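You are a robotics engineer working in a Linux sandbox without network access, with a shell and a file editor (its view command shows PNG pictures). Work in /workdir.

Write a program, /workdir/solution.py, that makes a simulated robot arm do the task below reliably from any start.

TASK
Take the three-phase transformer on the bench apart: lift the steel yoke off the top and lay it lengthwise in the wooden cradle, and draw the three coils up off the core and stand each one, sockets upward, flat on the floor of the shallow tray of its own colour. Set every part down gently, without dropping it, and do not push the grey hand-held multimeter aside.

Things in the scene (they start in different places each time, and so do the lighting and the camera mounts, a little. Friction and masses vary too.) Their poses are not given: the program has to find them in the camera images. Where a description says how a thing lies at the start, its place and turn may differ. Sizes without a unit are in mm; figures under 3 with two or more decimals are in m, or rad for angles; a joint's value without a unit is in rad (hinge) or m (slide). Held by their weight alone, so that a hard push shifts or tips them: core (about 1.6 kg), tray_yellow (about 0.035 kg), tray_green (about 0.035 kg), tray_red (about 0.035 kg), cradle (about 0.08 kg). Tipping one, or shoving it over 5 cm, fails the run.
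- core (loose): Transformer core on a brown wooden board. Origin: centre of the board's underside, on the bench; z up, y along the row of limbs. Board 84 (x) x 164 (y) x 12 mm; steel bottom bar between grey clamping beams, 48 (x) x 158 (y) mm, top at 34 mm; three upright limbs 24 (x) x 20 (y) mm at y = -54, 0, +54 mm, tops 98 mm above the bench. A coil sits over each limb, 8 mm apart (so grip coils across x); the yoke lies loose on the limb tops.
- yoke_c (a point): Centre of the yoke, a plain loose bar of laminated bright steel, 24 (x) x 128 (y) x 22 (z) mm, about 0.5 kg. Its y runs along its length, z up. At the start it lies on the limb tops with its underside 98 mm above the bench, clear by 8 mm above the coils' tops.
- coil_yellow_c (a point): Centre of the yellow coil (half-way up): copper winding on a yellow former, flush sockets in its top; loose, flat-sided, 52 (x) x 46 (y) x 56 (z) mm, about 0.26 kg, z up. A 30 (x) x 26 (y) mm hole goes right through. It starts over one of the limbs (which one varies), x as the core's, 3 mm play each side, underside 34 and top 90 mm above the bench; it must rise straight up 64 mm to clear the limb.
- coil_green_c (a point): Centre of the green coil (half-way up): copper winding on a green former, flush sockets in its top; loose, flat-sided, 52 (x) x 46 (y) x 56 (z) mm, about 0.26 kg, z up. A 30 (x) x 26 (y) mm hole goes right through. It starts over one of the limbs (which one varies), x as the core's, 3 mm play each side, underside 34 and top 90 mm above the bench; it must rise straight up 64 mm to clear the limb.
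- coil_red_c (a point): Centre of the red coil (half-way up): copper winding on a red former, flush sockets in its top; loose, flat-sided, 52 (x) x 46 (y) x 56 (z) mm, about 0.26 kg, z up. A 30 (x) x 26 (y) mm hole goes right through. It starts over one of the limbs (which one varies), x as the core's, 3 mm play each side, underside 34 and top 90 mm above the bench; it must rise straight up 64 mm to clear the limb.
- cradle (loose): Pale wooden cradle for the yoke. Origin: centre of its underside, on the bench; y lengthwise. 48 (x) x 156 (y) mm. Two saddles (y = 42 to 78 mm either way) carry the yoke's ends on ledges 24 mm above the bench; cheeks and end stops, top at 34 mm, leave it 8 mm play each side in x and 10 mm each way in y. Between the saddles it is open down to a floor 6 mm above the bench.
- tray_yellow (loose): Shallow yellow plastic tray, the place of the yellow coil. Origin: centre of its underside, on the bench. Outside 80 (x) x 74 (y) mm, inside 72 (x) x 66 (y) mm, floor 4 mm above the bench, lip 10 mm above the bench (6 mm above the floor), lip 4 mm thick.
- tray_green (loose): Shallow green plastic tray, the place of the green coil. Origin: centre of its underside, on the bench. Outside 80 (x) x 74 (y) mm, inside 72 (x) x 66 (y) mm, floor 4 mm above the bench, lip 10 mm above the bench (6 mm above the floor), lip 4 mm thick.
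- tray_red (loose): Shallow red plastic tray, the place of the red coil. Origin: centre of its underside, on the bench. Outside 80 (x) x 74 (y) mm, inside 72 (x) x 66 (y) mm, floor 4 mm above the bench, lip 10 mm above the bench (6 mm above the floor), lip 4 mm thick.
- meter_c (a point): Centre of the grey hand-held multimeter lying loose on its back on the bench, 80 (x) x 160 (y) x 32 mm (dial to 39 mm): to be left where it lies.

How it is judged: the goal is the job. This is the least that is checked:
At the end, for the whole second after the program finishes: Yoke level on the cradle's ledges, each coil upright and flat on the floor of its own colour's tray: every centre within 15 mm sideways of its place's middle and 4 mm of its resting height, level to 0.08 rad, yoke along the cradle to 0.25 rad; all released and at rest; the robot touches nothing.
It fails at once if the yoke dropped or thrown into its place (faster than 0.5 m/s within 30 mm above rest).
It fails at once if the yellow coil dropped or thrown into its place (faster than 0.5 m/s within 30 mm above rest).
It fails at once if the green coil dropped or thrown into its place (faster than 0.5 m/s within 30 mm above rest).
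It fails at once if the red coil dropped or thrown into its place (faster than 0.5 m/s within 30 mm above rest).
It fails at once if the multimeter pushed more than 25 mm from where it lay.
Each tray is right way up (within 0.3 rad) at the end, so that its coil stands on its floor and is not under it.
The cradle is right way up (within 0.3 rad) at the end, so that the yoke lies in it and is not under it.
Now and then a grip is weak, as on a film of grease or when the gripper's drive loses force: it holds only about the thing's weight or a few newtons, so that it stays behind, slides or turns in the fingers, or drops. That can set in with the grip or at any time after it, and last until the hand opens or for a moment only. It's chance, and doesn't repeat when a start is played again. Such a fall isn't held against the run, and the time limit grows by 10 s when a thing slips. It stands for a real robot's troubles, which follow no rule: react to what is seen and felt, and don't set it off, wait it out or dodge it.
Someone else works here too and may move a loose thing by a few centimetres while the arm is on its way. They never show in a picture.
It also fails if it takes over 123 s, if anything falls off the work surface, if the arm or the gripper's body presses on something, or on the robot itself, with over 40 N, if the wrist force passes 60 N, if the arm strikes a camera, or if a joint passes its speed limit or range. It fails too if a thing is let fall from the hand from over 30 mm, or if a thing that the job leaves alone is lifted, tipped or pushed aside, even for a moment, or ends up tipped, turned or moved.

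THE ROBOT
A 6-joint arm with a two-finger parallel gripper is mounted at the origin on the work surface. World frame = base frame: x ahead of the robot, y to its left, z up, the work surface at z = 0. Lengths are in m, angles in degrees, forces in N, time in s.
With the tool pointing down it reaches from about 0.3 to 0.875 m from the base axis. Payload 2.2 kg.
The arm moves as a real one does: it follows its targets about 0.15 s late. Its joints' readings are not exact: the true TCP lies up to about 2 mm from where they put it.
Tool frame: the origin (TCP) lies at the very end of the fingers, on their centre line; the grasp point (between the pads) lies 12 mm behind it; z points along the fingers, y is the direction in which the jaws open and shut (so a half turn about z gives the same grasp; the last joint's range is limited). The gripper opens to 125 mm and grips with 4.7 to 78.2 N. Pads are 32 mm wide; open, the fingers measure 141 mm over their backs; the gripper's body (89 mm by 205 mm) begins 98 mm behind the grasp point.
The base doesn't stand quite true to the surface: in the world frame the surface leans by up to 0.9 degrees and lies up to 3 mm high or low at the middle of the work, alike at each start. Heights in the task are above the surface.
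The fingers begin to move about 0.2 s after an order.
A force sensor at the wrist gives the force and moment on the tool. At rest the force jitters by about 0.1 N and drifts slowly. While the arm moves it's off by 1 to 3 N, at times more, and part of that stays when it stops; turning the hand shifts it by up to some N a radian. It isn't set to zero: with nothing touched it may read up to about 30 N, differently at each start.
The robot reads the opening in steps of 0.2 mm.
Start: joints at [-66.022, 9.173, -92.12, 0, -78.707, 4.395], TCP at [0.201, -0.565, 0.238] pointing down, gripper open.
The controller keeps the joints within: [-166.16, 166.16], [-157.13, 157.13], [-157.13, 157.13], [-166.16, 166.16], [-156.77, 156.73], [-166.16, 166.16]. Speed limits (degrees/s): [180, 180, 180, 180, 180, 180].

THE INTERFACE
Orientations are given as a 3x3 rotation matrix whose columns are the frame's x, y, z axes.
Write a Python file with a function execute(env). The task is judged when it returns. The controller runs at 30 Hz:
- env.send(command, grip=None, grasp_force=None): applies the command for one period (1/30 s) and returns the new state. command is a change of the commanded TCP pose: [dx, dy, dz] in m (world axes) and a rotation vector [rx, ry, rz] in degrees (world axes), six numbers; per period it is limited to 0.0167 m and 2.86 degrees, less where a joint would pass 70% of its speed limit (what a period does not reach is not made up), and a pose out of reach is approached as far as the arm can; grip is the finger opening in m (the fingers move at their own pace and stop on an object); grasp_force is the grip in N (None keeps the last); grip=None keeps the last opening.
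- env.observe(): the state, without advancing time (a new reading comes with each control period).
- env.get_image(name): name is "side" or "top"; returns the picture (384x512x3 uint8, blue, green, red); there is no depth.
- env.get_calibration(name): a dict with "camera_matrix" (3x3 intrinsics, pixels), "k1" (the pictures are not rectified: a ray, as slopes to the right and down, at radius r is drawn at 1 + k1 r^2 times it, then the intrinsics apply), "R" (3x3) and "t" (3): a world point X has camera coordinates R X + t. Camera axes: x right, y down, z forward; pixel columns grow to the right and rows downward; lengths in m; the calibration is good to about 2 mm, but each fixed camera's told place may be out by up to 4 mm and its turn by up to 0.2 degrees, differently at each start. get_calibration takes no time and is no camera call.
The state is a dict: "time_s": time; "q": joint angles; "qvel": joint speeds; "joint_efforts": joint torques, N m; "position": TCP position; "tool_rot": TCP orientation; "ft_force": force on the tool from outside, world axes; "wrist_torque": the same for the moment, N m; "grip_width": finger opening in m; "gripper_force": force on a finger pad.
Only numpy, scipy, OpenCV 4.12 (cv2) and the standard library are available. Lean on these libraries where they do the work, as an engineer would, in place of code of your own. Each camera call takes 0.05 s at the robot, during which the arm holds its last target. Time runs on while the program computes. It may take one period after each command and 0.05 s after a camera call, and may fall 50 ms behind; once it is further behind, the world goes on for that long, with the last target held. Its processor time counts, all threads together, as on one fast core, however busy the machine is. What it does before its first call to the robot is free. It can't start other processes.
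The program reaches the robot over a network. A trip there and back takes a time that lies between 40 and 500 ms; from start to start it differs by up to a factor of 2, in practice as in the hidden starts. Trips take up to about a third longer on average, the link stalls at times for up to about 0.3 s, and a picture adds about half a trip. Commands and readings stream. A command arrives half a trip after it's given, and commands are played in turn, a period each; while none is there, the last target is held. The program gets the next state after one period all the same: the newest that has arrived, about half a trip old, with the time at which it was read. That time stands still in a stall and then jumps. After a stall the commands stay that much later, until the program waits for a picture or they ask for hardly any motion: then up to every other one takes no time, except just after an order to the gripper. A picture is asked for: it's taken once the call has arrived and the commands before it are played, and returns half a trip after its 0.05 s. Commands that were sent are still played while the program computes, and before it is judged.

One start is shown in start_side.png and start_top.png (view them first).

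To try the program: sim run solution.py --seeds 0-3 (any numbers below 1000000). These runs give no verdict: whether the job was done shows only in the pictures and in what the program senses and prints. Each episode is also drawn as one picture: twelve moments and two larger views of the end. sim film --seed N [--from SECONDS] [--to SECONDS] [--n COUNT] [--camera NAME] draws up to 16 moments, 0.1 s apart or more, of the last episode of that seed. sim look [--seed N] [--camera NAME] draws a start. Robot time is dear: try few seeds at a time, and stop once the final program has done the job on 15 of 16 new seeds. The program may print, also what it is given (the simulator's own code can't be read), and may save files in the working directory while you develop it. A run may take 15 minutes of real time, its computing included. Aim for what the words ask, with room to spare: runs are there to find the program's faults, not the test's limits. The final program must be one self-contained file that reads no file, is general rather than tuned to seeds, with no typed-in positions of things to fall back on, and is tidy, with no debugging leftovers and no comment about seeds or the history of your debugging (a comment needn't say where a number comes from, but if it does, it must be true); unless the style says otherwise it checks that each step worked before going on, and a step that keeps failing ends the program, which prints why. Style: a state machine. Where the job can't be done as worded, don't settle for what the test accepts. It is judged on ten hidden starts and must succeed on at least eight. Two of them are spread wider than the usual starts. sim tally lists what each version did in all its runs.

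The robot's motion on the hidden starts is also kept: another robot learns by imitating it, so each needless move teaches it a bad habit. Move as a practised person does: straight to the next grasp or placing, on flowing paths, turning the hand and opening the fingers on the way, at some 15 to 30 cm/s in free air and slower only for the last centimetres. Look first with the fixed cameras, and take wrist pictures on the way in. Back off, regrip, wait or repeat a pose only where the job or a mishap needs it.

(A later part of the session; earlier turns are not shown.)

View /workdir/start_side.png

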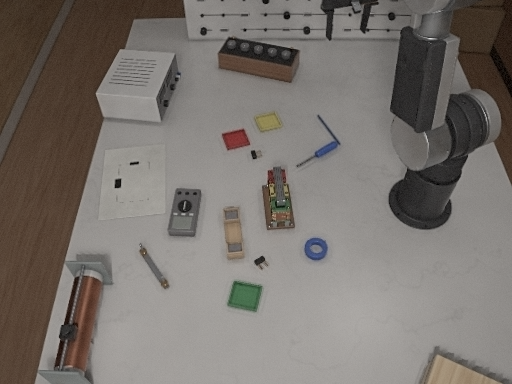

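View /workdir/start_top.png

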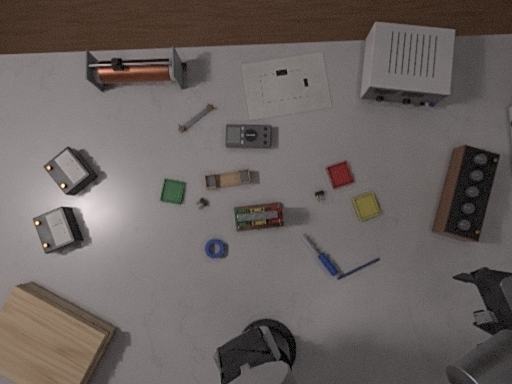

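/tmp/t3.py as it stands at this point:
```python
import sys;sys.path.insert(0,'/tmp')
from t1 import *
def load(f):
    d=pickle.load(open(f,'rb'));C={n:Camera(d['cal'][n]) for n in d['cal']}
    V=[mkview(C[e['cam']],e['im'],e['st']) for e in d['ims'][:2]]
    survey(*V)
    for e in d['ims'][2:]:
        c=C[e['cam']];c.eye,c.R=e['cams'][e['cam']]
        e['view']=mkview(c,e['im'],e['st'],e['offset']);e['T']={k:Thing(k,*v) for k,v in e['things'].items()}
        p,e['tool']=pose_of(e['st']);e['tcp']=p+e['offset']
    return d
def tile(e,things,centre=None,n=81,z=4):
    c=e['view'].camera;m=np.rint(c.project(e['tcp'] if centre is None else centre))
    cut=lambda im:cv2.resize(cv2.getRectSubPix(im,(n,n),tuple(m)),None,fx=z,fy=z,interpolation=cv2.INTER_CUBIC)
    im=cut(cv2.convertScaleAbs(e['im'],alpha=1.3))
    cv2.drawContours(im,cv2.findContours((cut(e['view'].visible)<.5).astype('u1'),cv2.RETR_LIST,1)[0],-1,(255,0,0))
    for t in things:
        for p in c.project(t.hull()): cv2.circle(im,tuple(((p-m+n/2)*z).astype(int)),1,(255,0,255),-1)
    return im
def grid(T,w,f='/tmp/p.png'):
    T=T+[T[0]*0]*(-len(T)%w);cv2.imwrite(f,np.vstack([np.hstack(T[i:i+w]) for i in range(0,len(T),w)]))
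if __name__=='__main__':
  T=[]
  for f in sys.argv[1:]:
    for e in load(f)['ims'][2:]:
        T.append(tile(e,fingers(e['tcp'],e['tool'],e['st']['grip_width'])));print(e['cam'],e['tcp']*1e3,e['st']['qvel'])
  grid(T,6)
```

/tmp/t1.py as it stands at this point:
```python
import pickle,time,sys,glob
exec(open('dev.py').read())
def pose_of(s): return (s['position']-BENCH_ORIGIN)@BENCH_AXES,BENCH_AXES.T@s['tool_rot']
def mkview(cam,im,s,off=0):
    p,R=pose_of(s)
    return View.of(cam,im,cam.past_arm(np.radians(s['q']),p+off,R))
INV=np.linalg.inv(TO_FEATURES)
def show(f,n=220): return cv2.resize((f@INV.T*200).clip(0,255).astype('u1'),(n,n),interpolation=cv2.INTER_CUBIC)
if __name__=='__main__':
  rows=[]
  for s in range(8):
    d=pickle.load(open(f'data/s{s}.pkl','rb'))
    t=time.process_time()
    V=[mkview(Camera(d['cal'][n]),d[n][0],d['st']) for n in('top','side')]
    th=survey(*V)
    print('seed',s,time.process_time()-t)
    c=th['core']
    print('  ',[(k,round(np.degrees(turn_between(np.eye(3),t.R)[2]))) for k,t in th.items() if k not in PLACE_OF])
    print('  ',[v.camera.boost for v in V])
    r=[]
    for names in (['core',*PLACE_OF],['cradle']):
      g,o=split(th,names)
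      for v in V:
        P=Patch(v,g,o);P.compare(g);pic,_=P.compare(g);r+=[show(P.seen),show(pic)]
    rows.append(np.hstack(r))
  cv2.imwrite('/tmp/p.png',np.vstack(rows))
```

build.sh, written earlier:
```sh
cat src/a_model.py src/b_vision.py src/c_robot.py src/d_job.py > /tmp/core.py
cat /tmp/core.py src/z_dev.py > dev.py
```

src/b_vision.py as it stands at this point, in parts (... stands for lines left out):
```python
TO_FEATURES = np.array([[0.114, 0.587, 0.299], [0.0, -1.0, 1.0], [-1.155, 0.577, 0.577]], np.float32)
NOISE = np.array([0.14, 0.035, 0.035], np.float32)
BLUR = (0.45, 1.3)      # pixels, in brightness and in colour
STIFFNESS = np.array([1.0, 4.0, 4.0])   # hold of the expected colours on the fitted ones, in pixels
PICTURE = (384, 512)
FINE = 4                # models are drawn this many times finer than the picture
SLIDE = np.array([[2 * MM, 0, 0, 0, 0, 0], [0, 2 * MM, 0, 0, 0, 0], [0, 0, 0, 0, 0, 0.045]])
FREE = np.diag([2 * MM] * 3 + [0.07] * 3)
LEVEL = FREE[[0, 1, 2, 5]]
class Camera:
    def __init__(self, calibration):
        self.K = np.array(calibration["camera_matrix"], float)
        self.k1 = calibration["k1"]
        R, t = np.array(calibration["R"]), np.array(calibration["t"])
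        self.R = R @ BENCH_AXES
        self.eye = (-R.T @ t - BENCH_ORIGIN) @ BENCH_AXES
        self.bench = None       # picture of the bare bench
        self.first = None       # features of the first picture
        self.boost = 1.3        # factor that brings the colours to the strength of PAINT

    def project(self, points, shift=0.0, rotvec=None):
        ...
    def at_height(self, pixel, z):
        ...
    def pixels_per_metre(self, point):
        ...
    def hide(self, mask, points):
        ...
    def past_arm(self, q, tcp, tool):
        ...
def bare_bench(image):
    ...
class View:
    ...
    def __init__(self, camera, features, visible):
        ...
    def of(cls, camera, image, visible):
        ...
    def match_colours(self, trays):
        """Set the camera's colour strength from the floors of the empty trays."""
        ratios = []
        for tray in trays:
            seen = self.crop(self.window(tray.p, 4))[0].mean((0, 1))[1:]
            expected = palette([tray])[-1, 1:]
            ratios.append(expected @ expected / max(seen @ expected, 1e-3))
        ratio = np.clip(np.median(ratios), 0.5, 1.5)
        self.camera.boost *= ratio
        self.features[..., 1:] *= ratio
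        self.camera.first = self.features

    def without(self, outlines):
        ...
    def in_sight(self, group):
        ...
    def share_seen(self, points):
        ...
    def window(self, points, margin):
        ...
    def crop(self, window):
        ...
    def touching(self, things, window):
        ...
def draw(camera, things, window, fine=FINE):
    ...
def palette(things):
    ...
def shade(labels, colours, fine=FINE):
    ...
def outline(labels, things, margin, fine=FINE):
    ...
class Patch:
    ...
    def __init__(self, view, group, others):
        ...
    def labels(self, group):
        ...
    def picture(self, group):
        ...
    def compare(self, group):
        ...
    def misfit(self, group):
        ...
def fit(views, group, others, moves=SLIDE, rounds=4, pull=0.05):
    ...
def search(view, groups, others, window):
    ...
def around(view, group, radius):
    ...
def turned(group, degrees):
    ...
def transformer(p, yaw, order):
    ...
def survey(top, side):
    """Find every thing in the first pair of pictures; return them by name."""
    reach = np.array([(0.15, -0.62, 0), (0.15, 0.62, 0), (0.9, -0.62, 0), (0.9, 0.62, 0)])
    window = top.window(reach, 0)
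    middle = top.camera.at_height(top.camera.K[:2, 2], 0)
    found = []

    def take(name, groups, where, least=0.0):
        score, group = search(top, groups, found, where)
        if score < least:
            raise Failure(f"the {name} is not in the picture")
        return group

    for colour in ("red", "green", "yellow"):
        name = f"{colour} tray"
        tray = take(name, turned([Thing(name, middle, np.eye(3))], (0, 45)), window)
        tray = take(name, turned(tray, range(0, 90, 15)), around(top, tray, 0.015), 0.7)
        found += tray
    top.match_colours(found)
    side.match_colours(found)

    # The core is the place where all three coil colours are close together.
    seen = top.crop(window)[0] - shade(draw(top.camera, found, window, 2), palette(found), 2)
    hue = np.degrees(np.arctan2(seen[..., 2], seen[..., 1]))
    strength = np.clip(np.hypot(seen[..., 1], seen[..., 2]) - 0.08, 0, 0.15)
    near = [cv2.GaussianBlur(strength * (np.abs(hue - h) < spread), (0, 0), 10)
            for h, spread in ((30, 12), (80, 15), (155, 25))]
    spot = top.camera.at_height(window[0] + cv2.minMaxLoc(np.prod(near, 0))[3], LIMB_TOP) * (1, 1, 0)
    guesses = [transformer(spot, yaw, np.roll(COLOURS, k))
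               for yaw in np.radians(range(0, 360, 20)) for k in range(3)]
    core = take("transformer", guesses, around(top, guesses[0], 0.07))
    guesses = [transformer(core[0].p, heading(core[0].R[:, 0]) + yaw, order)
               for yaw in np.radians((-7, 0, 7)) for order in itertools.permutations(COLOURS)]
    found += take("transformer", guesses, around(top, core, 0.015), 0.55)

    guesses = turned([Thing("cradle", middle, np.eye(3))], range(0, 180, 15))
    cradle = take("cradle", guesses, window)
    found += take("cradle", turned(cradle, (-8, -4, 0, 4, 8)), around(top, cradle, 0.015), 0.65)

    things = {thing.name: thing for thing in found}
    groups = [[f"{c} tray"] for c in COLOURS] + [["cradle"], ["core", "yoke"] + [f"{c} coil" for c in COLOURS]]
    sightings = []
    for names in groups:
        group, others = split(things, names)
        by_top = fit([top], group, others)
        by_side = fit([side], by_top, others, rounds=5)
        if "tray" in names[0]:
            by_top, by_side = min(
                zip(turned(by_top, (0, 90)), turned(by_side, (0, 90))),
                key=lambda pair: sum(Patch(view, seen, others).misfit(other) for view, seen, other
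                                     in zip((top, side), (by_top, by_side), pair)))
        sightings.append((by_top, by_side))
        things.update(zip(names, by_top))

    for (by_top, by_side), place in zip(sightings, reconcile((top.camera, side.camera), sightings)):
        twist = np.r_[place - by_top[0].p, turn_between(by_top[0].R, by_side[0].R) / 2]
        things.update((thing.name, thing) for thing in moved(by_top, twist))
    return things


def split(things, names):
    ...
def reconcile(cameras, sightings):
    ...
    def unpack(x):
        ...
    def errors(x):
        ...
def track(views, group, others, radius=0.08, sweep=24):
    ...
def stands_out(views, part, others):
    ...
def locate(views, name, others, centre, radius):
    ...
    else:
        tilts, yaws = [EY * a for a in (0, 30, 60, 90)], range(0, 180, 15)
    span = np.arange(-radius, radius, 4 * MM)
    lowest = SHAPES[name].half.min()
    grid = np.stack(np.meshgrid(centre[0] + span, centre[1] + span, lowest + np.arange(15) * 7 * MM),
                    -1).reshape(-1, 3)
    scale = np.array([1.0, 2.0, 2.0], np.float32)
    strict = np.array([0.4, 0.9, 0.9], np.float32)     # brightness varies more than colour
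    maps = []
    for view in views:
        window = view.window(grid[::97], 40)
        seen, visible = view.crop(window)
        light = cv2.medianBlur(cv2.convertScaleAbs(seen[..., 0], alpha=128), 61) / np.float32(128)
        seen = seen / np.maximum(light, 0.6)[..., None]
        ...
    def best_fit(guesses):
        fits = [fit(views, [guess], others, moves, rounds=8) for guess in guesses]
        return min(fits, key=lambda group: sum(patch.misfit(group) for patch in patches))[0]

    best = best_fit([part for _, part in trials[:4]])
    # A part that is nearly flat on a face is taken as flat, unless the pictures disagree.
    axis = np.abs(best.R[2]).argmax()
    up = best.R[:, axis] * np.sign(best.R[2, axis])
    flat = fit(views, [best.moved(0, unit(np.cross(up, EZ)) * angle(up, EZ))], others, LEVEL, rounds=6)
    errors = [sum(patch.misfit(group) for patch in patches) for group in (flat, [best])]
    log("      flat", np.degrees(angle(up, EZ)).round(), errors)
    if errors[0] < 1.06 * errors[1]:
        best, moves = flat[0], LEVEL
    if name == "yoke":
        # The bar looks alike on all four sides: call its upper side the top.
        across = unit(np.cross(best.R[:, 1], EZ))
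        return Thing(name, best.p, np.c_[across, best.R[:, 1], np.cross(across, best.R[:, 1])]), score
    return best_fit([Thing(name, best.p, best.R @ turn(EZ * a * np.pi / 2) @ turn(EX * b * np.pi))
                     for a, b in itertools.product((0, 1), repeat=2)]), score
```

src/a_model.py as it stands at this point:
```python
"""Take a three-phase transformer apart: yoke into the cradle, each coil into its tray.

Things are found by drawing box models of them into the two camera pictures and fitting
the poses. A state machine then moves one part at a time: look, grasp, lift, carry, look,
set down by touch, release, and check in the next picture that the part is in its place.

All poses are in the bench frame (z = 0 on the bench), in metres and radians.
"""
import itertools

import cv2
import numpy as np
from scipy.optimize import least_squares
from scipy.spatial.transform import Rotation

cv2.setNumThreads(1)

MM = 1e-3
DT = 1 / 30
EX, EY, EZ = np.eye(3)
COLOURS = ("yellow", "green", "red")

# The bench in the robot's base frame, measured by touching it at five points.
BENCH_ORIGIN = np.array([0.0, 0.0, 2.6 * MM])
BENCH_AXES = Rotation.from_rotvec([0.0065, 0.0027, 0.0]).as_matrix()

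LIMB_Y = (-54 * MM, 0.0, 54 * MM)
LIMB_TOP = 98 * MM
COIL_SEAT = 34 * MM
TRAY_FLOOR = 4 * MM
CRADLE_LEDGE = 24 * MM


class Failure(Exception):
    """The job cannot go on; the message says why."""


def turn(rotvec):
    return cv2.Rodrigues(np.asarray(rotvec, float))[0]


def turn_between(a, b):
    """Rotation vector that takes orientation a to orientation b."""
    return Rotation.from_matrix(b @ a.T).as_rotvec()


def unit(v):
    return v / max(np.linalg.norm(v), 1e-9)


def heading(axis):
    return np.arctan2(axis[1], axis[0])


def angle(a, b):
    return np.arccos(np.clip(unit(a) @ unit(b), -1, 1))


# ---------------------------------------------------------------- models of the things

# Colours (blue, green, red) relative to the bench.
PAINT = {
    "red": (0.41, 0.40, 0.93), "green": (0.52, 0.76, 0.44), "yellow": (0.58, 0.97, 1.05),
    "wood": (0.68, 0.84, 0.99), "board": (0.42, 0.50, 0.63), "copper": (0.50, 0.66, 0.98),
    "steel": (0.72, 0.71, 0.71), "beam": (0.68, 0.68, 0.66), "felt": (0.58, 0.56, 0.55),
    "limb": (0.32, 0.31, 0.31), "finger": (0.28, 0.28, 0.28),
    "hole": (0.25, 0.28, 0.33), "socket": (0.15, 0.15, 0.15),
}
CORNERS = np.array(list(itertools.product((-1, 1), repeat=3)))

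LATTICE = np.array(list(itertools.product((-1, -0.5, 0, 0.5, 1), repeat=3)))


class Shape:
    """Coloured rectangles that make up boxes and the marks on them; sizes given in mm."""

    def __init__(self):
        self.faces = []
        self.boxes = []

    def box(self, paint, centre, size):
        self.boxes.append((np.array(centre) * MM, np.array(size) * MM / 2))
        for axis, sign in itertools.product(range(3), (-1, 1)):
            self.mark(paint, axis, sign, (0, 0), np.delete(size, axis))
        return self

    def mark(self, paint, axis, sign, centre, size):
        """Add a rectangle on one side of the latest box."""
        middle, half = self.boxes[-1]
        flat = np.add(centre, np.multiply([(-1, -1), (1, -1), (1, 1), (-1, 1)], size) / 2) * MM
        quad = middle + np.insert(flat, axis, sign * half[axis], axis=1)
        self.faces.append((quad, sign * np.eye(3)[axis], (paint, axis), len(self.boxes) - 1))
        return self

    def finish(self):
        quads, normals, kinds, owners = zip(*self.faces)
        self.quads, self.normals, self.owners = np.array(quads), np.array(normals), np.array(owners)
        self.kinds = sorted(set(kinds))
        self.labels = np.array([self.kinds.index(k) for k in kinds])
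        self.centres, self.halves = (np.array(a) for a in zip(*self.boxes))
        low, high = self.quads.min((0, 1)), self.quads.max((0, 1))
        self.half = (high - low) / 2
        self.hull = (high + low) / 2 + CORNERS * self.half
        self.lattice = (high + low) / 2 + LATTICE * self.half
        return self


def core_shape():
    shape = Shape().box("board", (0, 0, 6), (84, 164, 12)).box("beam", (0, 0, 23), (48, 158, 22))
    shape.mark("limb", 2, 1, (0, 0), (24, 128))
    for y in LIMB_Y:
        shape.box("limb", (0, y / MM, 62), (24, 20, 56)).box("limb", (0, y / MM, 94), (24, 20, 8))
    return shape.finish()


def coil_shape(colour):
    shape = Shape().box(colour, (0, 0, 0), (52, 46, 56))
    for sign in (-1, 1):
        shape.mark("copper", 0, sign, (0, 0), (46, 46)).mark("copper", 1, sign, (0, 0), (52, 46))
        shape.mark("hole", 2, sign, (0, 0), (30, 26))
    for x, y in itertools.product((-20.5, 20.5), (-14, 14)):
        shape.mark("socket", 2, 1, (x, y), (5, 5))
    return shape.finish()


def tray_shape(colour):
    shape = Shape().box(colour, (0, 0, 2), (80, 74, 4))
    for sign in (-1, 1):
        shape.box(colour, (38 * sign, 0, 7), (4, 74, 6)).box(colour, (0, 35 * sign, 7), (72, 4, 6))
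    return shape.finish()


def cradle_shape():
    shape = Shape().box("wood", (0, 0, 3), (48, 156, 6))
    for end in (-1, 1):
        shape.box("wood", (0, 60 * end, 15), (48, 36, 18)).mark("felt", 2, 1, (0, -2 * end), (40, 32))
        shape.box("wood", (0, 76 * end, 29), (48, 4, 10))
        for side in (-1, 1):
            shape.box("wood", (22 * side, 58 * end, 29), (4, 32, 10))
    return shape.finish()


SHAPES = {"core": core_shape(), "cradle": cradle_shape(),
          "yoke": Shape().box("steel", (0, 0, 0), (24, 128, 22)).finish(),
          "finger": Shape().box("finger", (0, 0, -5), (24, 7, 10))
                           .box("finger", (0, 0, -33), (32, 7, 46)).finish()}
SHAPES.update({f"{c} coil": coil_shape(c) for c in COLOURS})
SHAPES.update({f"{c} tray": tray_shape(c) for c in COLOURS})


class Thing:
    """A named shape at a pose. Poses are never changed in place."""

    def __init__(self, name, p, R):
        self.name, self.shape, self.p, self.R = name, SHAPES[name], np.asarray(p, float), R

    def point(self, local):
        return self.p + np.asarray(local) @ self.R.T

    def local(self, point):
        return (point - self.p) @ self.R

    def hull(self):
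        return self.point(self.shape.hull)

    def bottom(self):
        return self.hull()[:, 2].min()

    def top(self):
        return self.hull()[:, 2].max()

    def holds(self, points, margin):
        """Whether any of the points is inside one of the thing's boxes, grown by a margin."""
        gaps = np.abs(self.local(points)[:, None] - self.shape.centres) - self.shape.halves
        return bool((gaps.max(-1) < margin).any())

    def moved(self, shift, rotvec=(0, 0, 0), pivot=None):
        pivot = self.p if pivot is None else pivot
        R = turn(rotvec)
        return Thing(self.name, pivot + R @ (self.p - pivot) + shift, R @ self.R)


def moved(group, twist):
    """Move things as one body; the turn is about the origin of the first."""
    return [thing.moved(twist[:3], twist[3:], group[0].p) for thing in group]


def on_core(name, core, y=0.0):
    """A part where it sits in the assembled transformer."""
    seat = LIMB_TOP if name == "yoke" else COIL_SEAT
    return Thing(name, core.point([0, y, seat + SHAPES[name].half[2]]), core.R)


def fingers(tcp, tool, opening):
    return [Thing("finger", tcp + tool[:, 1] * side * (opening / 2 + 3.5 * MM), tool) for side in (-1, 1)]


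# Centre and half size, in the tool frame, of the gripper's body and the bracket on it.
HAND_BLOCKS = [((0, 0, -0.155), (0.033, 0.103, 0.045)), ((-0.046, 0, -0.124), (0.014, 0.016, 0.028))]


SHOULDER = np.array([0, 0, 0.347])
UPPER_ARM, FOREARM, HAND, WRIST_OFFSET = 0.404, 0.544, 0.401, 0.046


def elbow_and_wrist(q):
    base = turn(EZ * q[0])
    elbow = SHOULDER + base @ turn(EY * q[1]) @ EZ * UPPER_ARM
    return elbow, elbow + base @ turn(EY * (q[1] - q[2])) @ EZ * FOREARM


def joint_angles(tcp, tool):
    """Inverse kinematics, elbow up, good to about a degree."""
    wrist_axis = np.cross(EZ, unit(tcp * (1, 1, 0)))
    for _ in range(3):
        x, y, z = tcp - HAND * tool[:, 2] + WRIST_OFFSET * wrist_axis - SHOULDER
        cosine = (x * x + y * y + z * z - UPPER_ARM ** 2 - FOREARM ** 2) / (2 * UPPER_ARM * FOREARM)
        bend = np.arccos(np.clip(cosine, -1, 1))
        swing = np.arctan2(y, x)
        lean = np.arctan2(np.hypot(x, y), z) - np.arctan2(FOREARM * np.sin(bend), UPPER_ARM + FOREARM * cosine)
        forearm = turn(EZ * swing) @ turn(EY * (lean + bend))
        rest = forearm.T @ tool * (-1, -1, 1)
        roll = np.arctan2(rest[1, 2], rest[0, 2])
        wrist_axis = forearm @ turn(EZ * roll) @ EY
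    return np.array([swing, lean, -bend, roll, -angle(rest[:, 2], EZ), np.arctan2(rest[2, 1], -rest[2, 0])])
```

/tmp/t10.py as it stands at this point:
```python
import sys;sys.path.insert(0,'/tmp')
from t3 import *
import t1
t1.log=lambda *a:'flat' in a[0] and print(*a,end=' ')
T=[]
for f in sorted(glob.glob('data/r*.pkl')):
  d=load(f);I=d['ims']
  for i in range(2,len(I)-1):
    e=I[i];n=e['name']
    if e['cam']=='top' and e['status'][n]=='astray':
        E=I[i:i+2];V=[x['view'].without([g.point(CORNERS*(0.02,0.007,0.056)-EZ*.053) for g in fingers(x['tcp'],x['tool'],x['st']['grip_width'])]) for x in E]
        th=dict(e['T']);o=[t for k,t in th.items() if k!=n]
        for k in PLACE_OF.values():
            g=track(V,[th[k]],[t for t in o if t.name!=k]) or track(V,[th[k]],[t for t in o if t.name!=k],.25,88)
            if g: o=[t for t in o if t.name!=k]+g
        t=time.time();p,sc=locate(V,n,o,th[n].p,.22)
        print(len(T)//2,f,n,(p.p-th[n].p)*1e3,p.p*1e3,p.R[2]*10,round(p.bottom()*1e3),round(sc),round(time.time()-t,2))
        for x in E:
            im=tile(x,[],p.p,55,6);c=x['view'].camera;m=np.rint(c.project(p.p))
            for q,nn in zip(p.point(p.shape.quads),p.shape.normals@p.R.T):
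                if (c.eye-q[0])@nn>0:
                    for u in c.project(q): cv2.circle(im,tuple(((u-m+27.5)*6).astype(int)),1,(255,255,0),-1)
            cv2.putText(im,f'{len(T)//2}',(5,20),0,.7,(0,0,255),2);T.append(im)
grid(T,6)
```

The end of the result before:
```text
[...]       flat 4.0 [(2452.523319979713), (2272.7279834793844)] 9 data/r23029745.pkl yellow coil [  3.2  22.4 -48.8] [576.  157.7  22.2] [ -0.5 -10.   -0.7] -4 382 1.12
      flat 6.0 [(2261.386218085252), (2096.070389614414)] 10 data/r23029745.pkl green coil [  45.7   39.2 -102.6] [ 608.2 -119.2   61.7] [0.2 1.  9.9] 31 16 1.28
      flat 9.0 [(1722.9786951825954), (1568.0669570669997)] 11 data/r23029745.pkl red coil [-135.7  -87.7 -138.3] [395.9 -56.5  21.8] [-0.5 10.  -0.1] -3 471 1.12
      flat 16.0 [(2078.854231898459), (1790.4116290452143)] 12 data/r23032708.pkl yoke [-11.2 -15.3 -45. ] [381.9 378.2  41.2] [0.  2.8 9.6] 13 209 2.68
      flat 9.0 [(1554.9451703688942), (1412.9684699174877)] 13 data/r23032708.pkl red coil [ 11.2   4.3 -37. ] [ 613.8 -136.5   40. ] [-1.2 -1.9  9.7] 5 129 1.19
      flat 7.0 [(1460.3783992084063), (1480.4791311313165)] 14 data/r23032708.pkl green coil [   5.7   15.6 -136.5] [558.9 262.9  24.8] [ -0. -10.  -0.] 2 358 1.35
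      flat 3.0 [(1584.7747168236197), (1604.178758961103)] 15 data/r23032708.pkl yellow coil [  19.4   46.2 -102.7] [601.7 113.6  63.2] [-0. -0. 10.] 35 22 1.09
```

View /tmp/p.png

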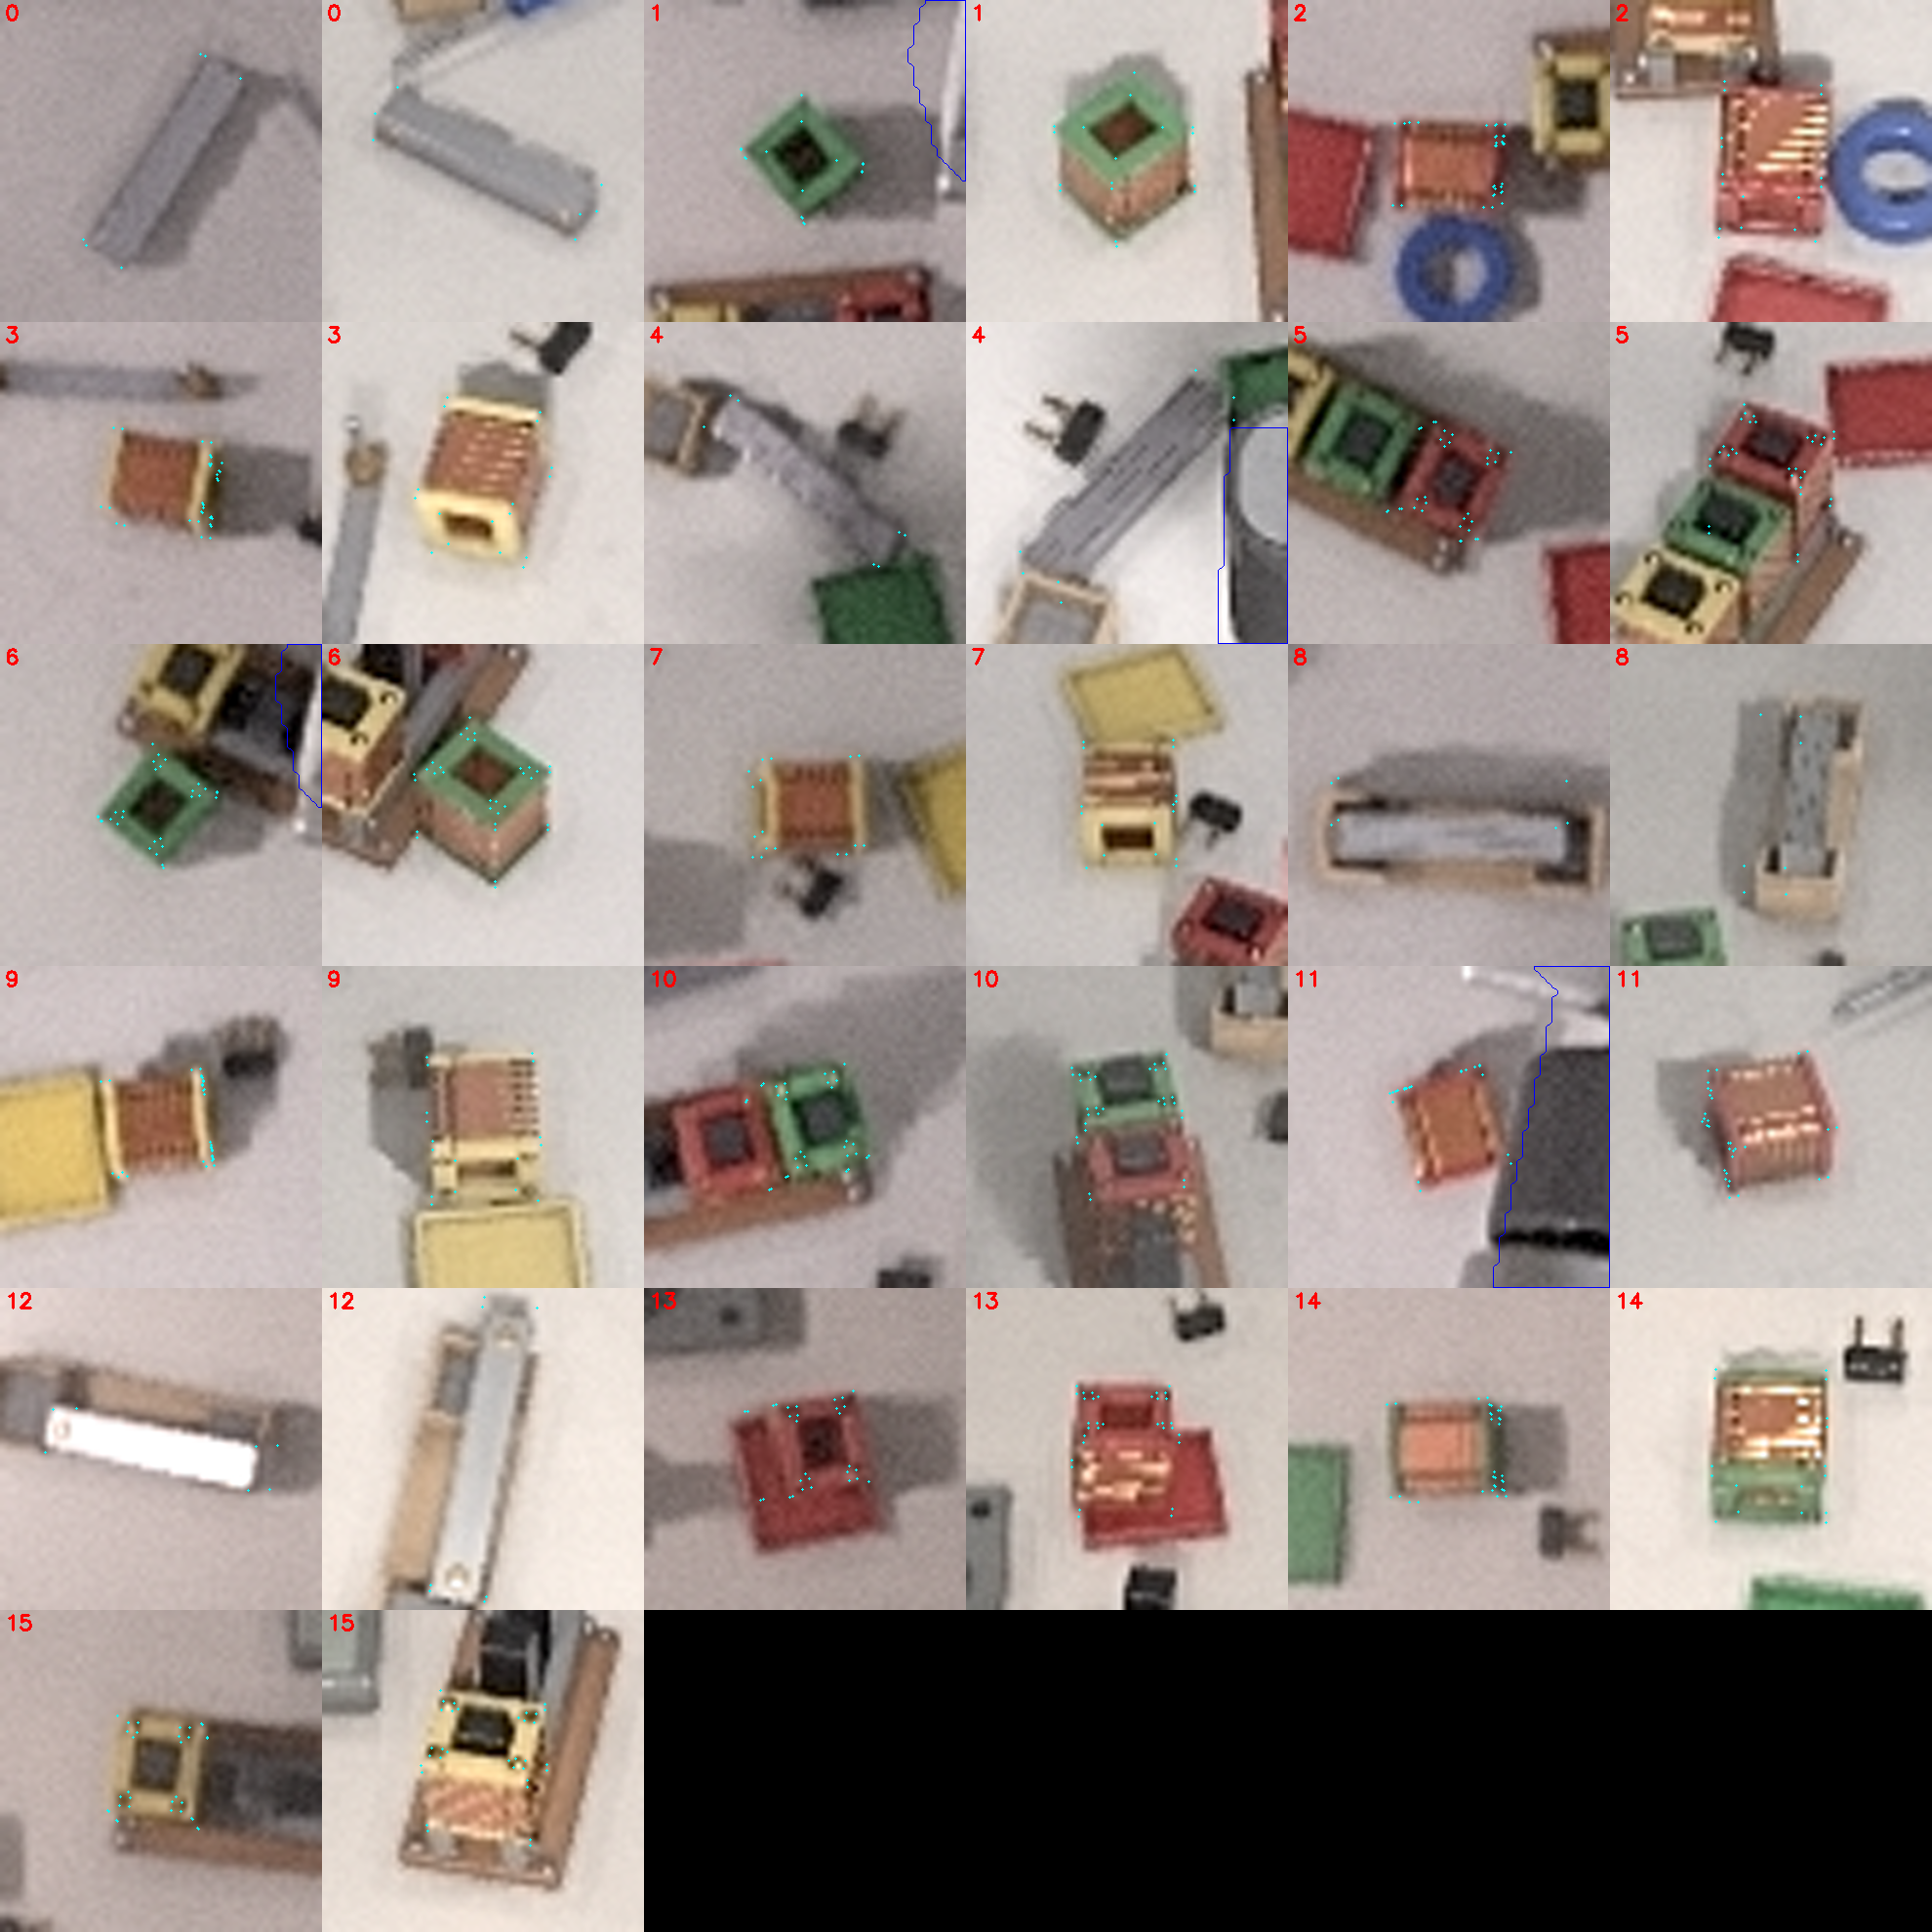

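```bash
cd /workdir; python3 - <<'E'
s=open('src/b_vision.py').read()
s=s.replace("[0.4, 0.9, 0.9]","[0.5, 0.6, 0.6]")
a=s.index("    return best_fit([Thing(name, best.p, best.R @ turn(EZ * a")
s=s[:a]+'''    best = best_fit([Thing(name, best.p, best.R @ turn(EZ * a)) for a in (0, np.pi / 2)])
    ends = [best, Thing(name, best.p, best.R @ turn(EX * np.pi))]
    return max(ends, key=lambda coil: socket_contrast(views, coil)), score


def socket_contrast(views, coil):
    """Above 0 if the coil's top shows dark sockets, below if it is plain, 0 if it is not seen."""
    total = 0.0
    for view in views:
        facing = unit(view.camera.eye - coil.p) @ coil.R[:, 2]
        if facing < 0.3:
            continue
        jitter = np.array(list(itertools.product((-2.5, 0, 2.5), (-2.5, 0, 2.5), [0]))) * MM
        sockets = np.array([(x, y, 28) for x, y in SOCKETS]) * MM
        points = np.array([sockets, sockets * (1, 0.15, 1)])[:, :, None] + jitter
        pixels = view.camera.project(coil.point(points)).reshape(8, -1, 2).astype(np.float32)
        light, visible = (cv2.remap(layer, pixels, None, cv2.INTER_LINEAR).reshape(2, 4, -1)
                          for layer in (np.ascontiguousarray(view.features[..., 0]), view.visible))
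        contrast = 1 - np.median(light[0].min(1)) / np.median(light[1].min(1))
        total += (contrast - 0.1) * facing * visible.min()
        log("      sockets", round(facing, 2), round(contrast, 2))
    return total
'''
s=s.replace('''        self.camera.first = self.features
''','')
s=s.replace("# features of the first picture","# features of the first picture, the modelled things blanked out")
s=s.replace('''    return things


def split''','''    for view in top, side:
        clear = view.without([thing.hull() for thing in things.values()]).visible
        view.camera.first = np.where(clear[..., None] > 0, view.features, np.float32(9))
    return things


def split''')
open('src/b_vision.py','w').write(s)
s=open('src/a_model.py').read()
s=s.replace("for x, y in itertools.product((-20.5, 20.5), (-14, 14)):","for x, y in SOCKETS:").replace("CORNERS = ","SOCKETS = list(itertools.product((-20.5, 20.5), (-14, 14)))     # on a coil's top, mm\nCORNERS = ",1)
open('src/a_model.py','w').write(s)
E
sh build.sh; sed -i "s/'flat' in a\[0\]/'sockets' in a[0]/" /tmp/t10.py; OMP_NUM_THREADS=1 python3 /tmp/t10.py
cat > /tmp/t11.py <<'E'
import sys;sys.path.insert(0,'/tmp')
from t3 import *
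import t1
t1.log=lambda *a:'sockets' in a[0] and print(*a[1:],end=' | ')
acc=[]
for f in sorted(glob.glob('old/r22[12]*.pkl')):
  d=load(f);E=d['ims'][-2:];T=E[0]['T'];V=[e['view'] for e in E]
  for n in list(PLACE_OF)[1:]:
    g,o=split(T,[n])
    if min(v.in_sight(g) for v in V)<.9: continue
    p,=fit(V,g,o,LEVEL);print(n,end=' ');print(round(socket_contrast(V,p),2))
    u=np.stack(np.meshgrid(np.arange(-30,30.1,.5),np.arange(-30,30.1,.5),[28]),-1)[:,:,0]*MM
    a=cv2.remap(V[1].features[...,0].copy(),V[1].camera.project(p.point(u)).astype('f4'),None,1);acc.append(a/np.median(a))
a=np.mean(acc,0);a=(a+a[::-1,::-1])/2;print(a[60:110:4,60:116:4]*10)
E
python3 /tmp/t11.py
```

```text
0 data/r23025014.pkl yoke [-106.9  -13.3 -120.8] [ 325.3 -114.7   18.1] [-0.   0.1 10. ] 7 43 2.39
      sockets 1.0 -0.01       sockets 0.77 0.0 1 data/r23025014.pkl green coil [  51.5   83.9 -127.2] [586.  235.3  33.6] [ 0.9 -1.8 -9.8] 0 251 1.27
      sockets 0.51 0.02 2 data/r23025014.pkl red coil [-10.   14.9 -46.1] [422.  189.1  24.2] [-10.  -0.  -0.] -2 607 1.23
      sockets 0.46 -0.09 3 data/r23025014.pkl yellow coil [ 180.3  199.4 -130.7] [708.8 207.7  25.5] [-10.   0.   0.] -1 406 1.1
4 data/r23026284.pkl yoke [ -26.3 -116.8  -93.5] [549.3 238.    7.6] [0.  1.1 9.9] -11 74 2.98
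      sockets 0.98 0.2       sockets 0.71 0.22 5 data/r23026284.pkl red coil [  16.9   26.7 -100.4] [540.5 -87.6  61.9] [-0.  -0.9 10. ] 32 294 1.27
      sockets 1.0 0.05       sockets 0.81 -0.0 6 data/r23026284.pkl green coil [  -3.7  -87.3 -131.5] [512.   26.3  29.6] [  0.  -0. -10.] 2 232 1.2
      sockets 0.69 0.04 7 data/r23026284.pkl yellow coil [  7.3 -24.8 -43.6] [ 606.9 -231.5   27.2] [  0. -10.   0.] 4 397 1.07
8 data/r23029745.pkl yoke [ 12.1   4.8 -57.8] [ 554.1 -302.    19.5] [ 0.  -0.2 10. ] 7 64 2.37
      sockets 0.61 0.37 9 data/r23029745.pkl yellow coil [  3.1  22.8 -48.2] [575.9 158.1  22.9] [-0.6  9.9  0.9] -4 395 1.14
      sockets 0.97 0.09       sockets 0.68 0.26 10 data/r23029745.pkl green coil [  45.7   39.2 -102.6] [ 608.2 -119.2   61.7] [0.2 1.  9.9] 31 100 1.28
11 data/r23029745.pkl red coil [-136.   -87.9 -139. ] [395.6 -56.7  21.1] [-0.7 10.  -0.1] -4 478 1.06
12 data/r23032708.pkl yoke [-11.5 -15.8 -45.4] [381.6 377.7  40.8] [0.  2.9 9.6] 12 293 2.81
      sockets 0.94 0.16       sockets 0.59 0.12 13 data/r23032708.pkl red coil [ 11.2   4.3 -37. ] [ 613.8 -136.5   40. ] [-1.2 -1.9  9.7] 5 156 1.18
      sockets 0.48 -0.03 14 data/r23032708.pkl green coil [   6.4   15.9 -138.8] [559.5 263.2  22.6] [-10.   0.   0.] -3 365 1.39
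      sockets 0.99 0.32       sockets 0.82 0.54 15 data/r23032708.pkl yellow coil [  19.    46.8 -101.9] [601.4 114.2  63.9] [-0.  0. 10.] 36 351 1.12
green coil 0.96 0.19 | 0.9 0.29 | 0.25
red coil 0.96 0.12 | 0.89 0.21 | 0.12
yellow coil 0.96 0.36 | 0.9 0.55 | 0.66
green coil 0.96 0.16 | 0.69 0.27 | 0.17
yellow coil 0.97 0.4 | 0.85 0.53 | 0.5
red coil 0.97 0.23 | 0.7 0.14 | 0.16
yellow coil 0.97 0.42 | 0.88 0.43 | 0.61
red coil 0.98 0.19 | 0.87 0.22 | 0.19
green coil 0.98 0.08 | 0.72 0.14 | 0.01
red coil 0.96 0.07 | 0.86 0.2 | 0.06
yellow coil 0.96 0.32 | 0.71 0.34 | 0.39
green coil 0.95 0.3 | 0.93 0.34 | 0.4
red coil 0.99 0.09 | 0.83 0.3 | 0.15
yellow coil 0.96 0.38 | 0.9 0.42 | 0.56
green coil 0.97 0.2 | 0.86 0.38 | 0.33
green coil 0.97 0.18 | 0.87 0.43 | 0.36
green coil 0.97 0.41 | 0.88 0.41 | 0.38
red coil 0.96 0.33 | 0.91 0.18 | 0.3
yellow coil 0.99 0.32 | 0.86 0.38 | 0.46
red coil 0.98 0.03 | 0.83 0.16 | -0.02
yellow coil 0.96 0.53 | 0.9 0.5 | 0.78
yellow coil 0.96 0.36 | 0.91 0.51 | 0.63
[[ 4.6  4.6  4.6  4.5  4.5  4.5  4.9  6.9  9.9 11.1 11.2 11.2 11.1 10.1]
 [ 4.6  4.6  4.6  4.6  4.6  4.5  4.8  6.9  9.8 11.1 11.3 11.2 11.1 10.2]
 [ 4.6  4.7  4.6  4.6  4.6  4.5  4.8  6.8  9.8 11.1 11.2 11.2 11.1 10.3]
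 [ 4.7  4.7  4.7  4.7  4.6  4.5  4.9  6.7  9.7 11.  11.1 11.1 11.1 10.4]
 [ 5.1  5.   4.9  5.   5.1  5.   5.3  6.9  9.6 10.8 10.7 10.6 10.8 10.4]
 [ 6.2  6.3  6.3  6.3  6.4  6.4  6.6  7.7  9.5 10.   9.7  9.7 10.2 10.3]
 [ 8.4  8.5  8.5  8.6  8.6  8.7  8.7  8.9  9.1  8.8  9.   8.9  9.3 10. ]
 [10.5 10.5 10.6 10.6 10.6 10.6 10.5 10.   9.   8.2  9.3  9.   8.7  9.7]
 [11.2 11.2 11.2 11.2 11.2 11.1 11.  10.4  9.4  8.6  9.2  8.9  8.8  9.9]
 [11.2 11.2 11.2 11.2 11.2 11.2 11.  10.5  9.9  9.3  9.   9.1  9.7 10.4]
 [11.2 11.3 11.2 11.2 11.2 11.2 11.1 10.7 10.6 10.6 10.4 10.5 10.9 11.1]
 [11.4 11.4 11.3 11.3 11.4 11.5 11.3 11.1 11.1 11.4 11.4 11.5 11.6 11.6]
 [11.4 11.4 11.3 11.3 11.4 11.5 11.4 11.3 11.3 11.4 11.6 11.8 11.8 11.7]]
```

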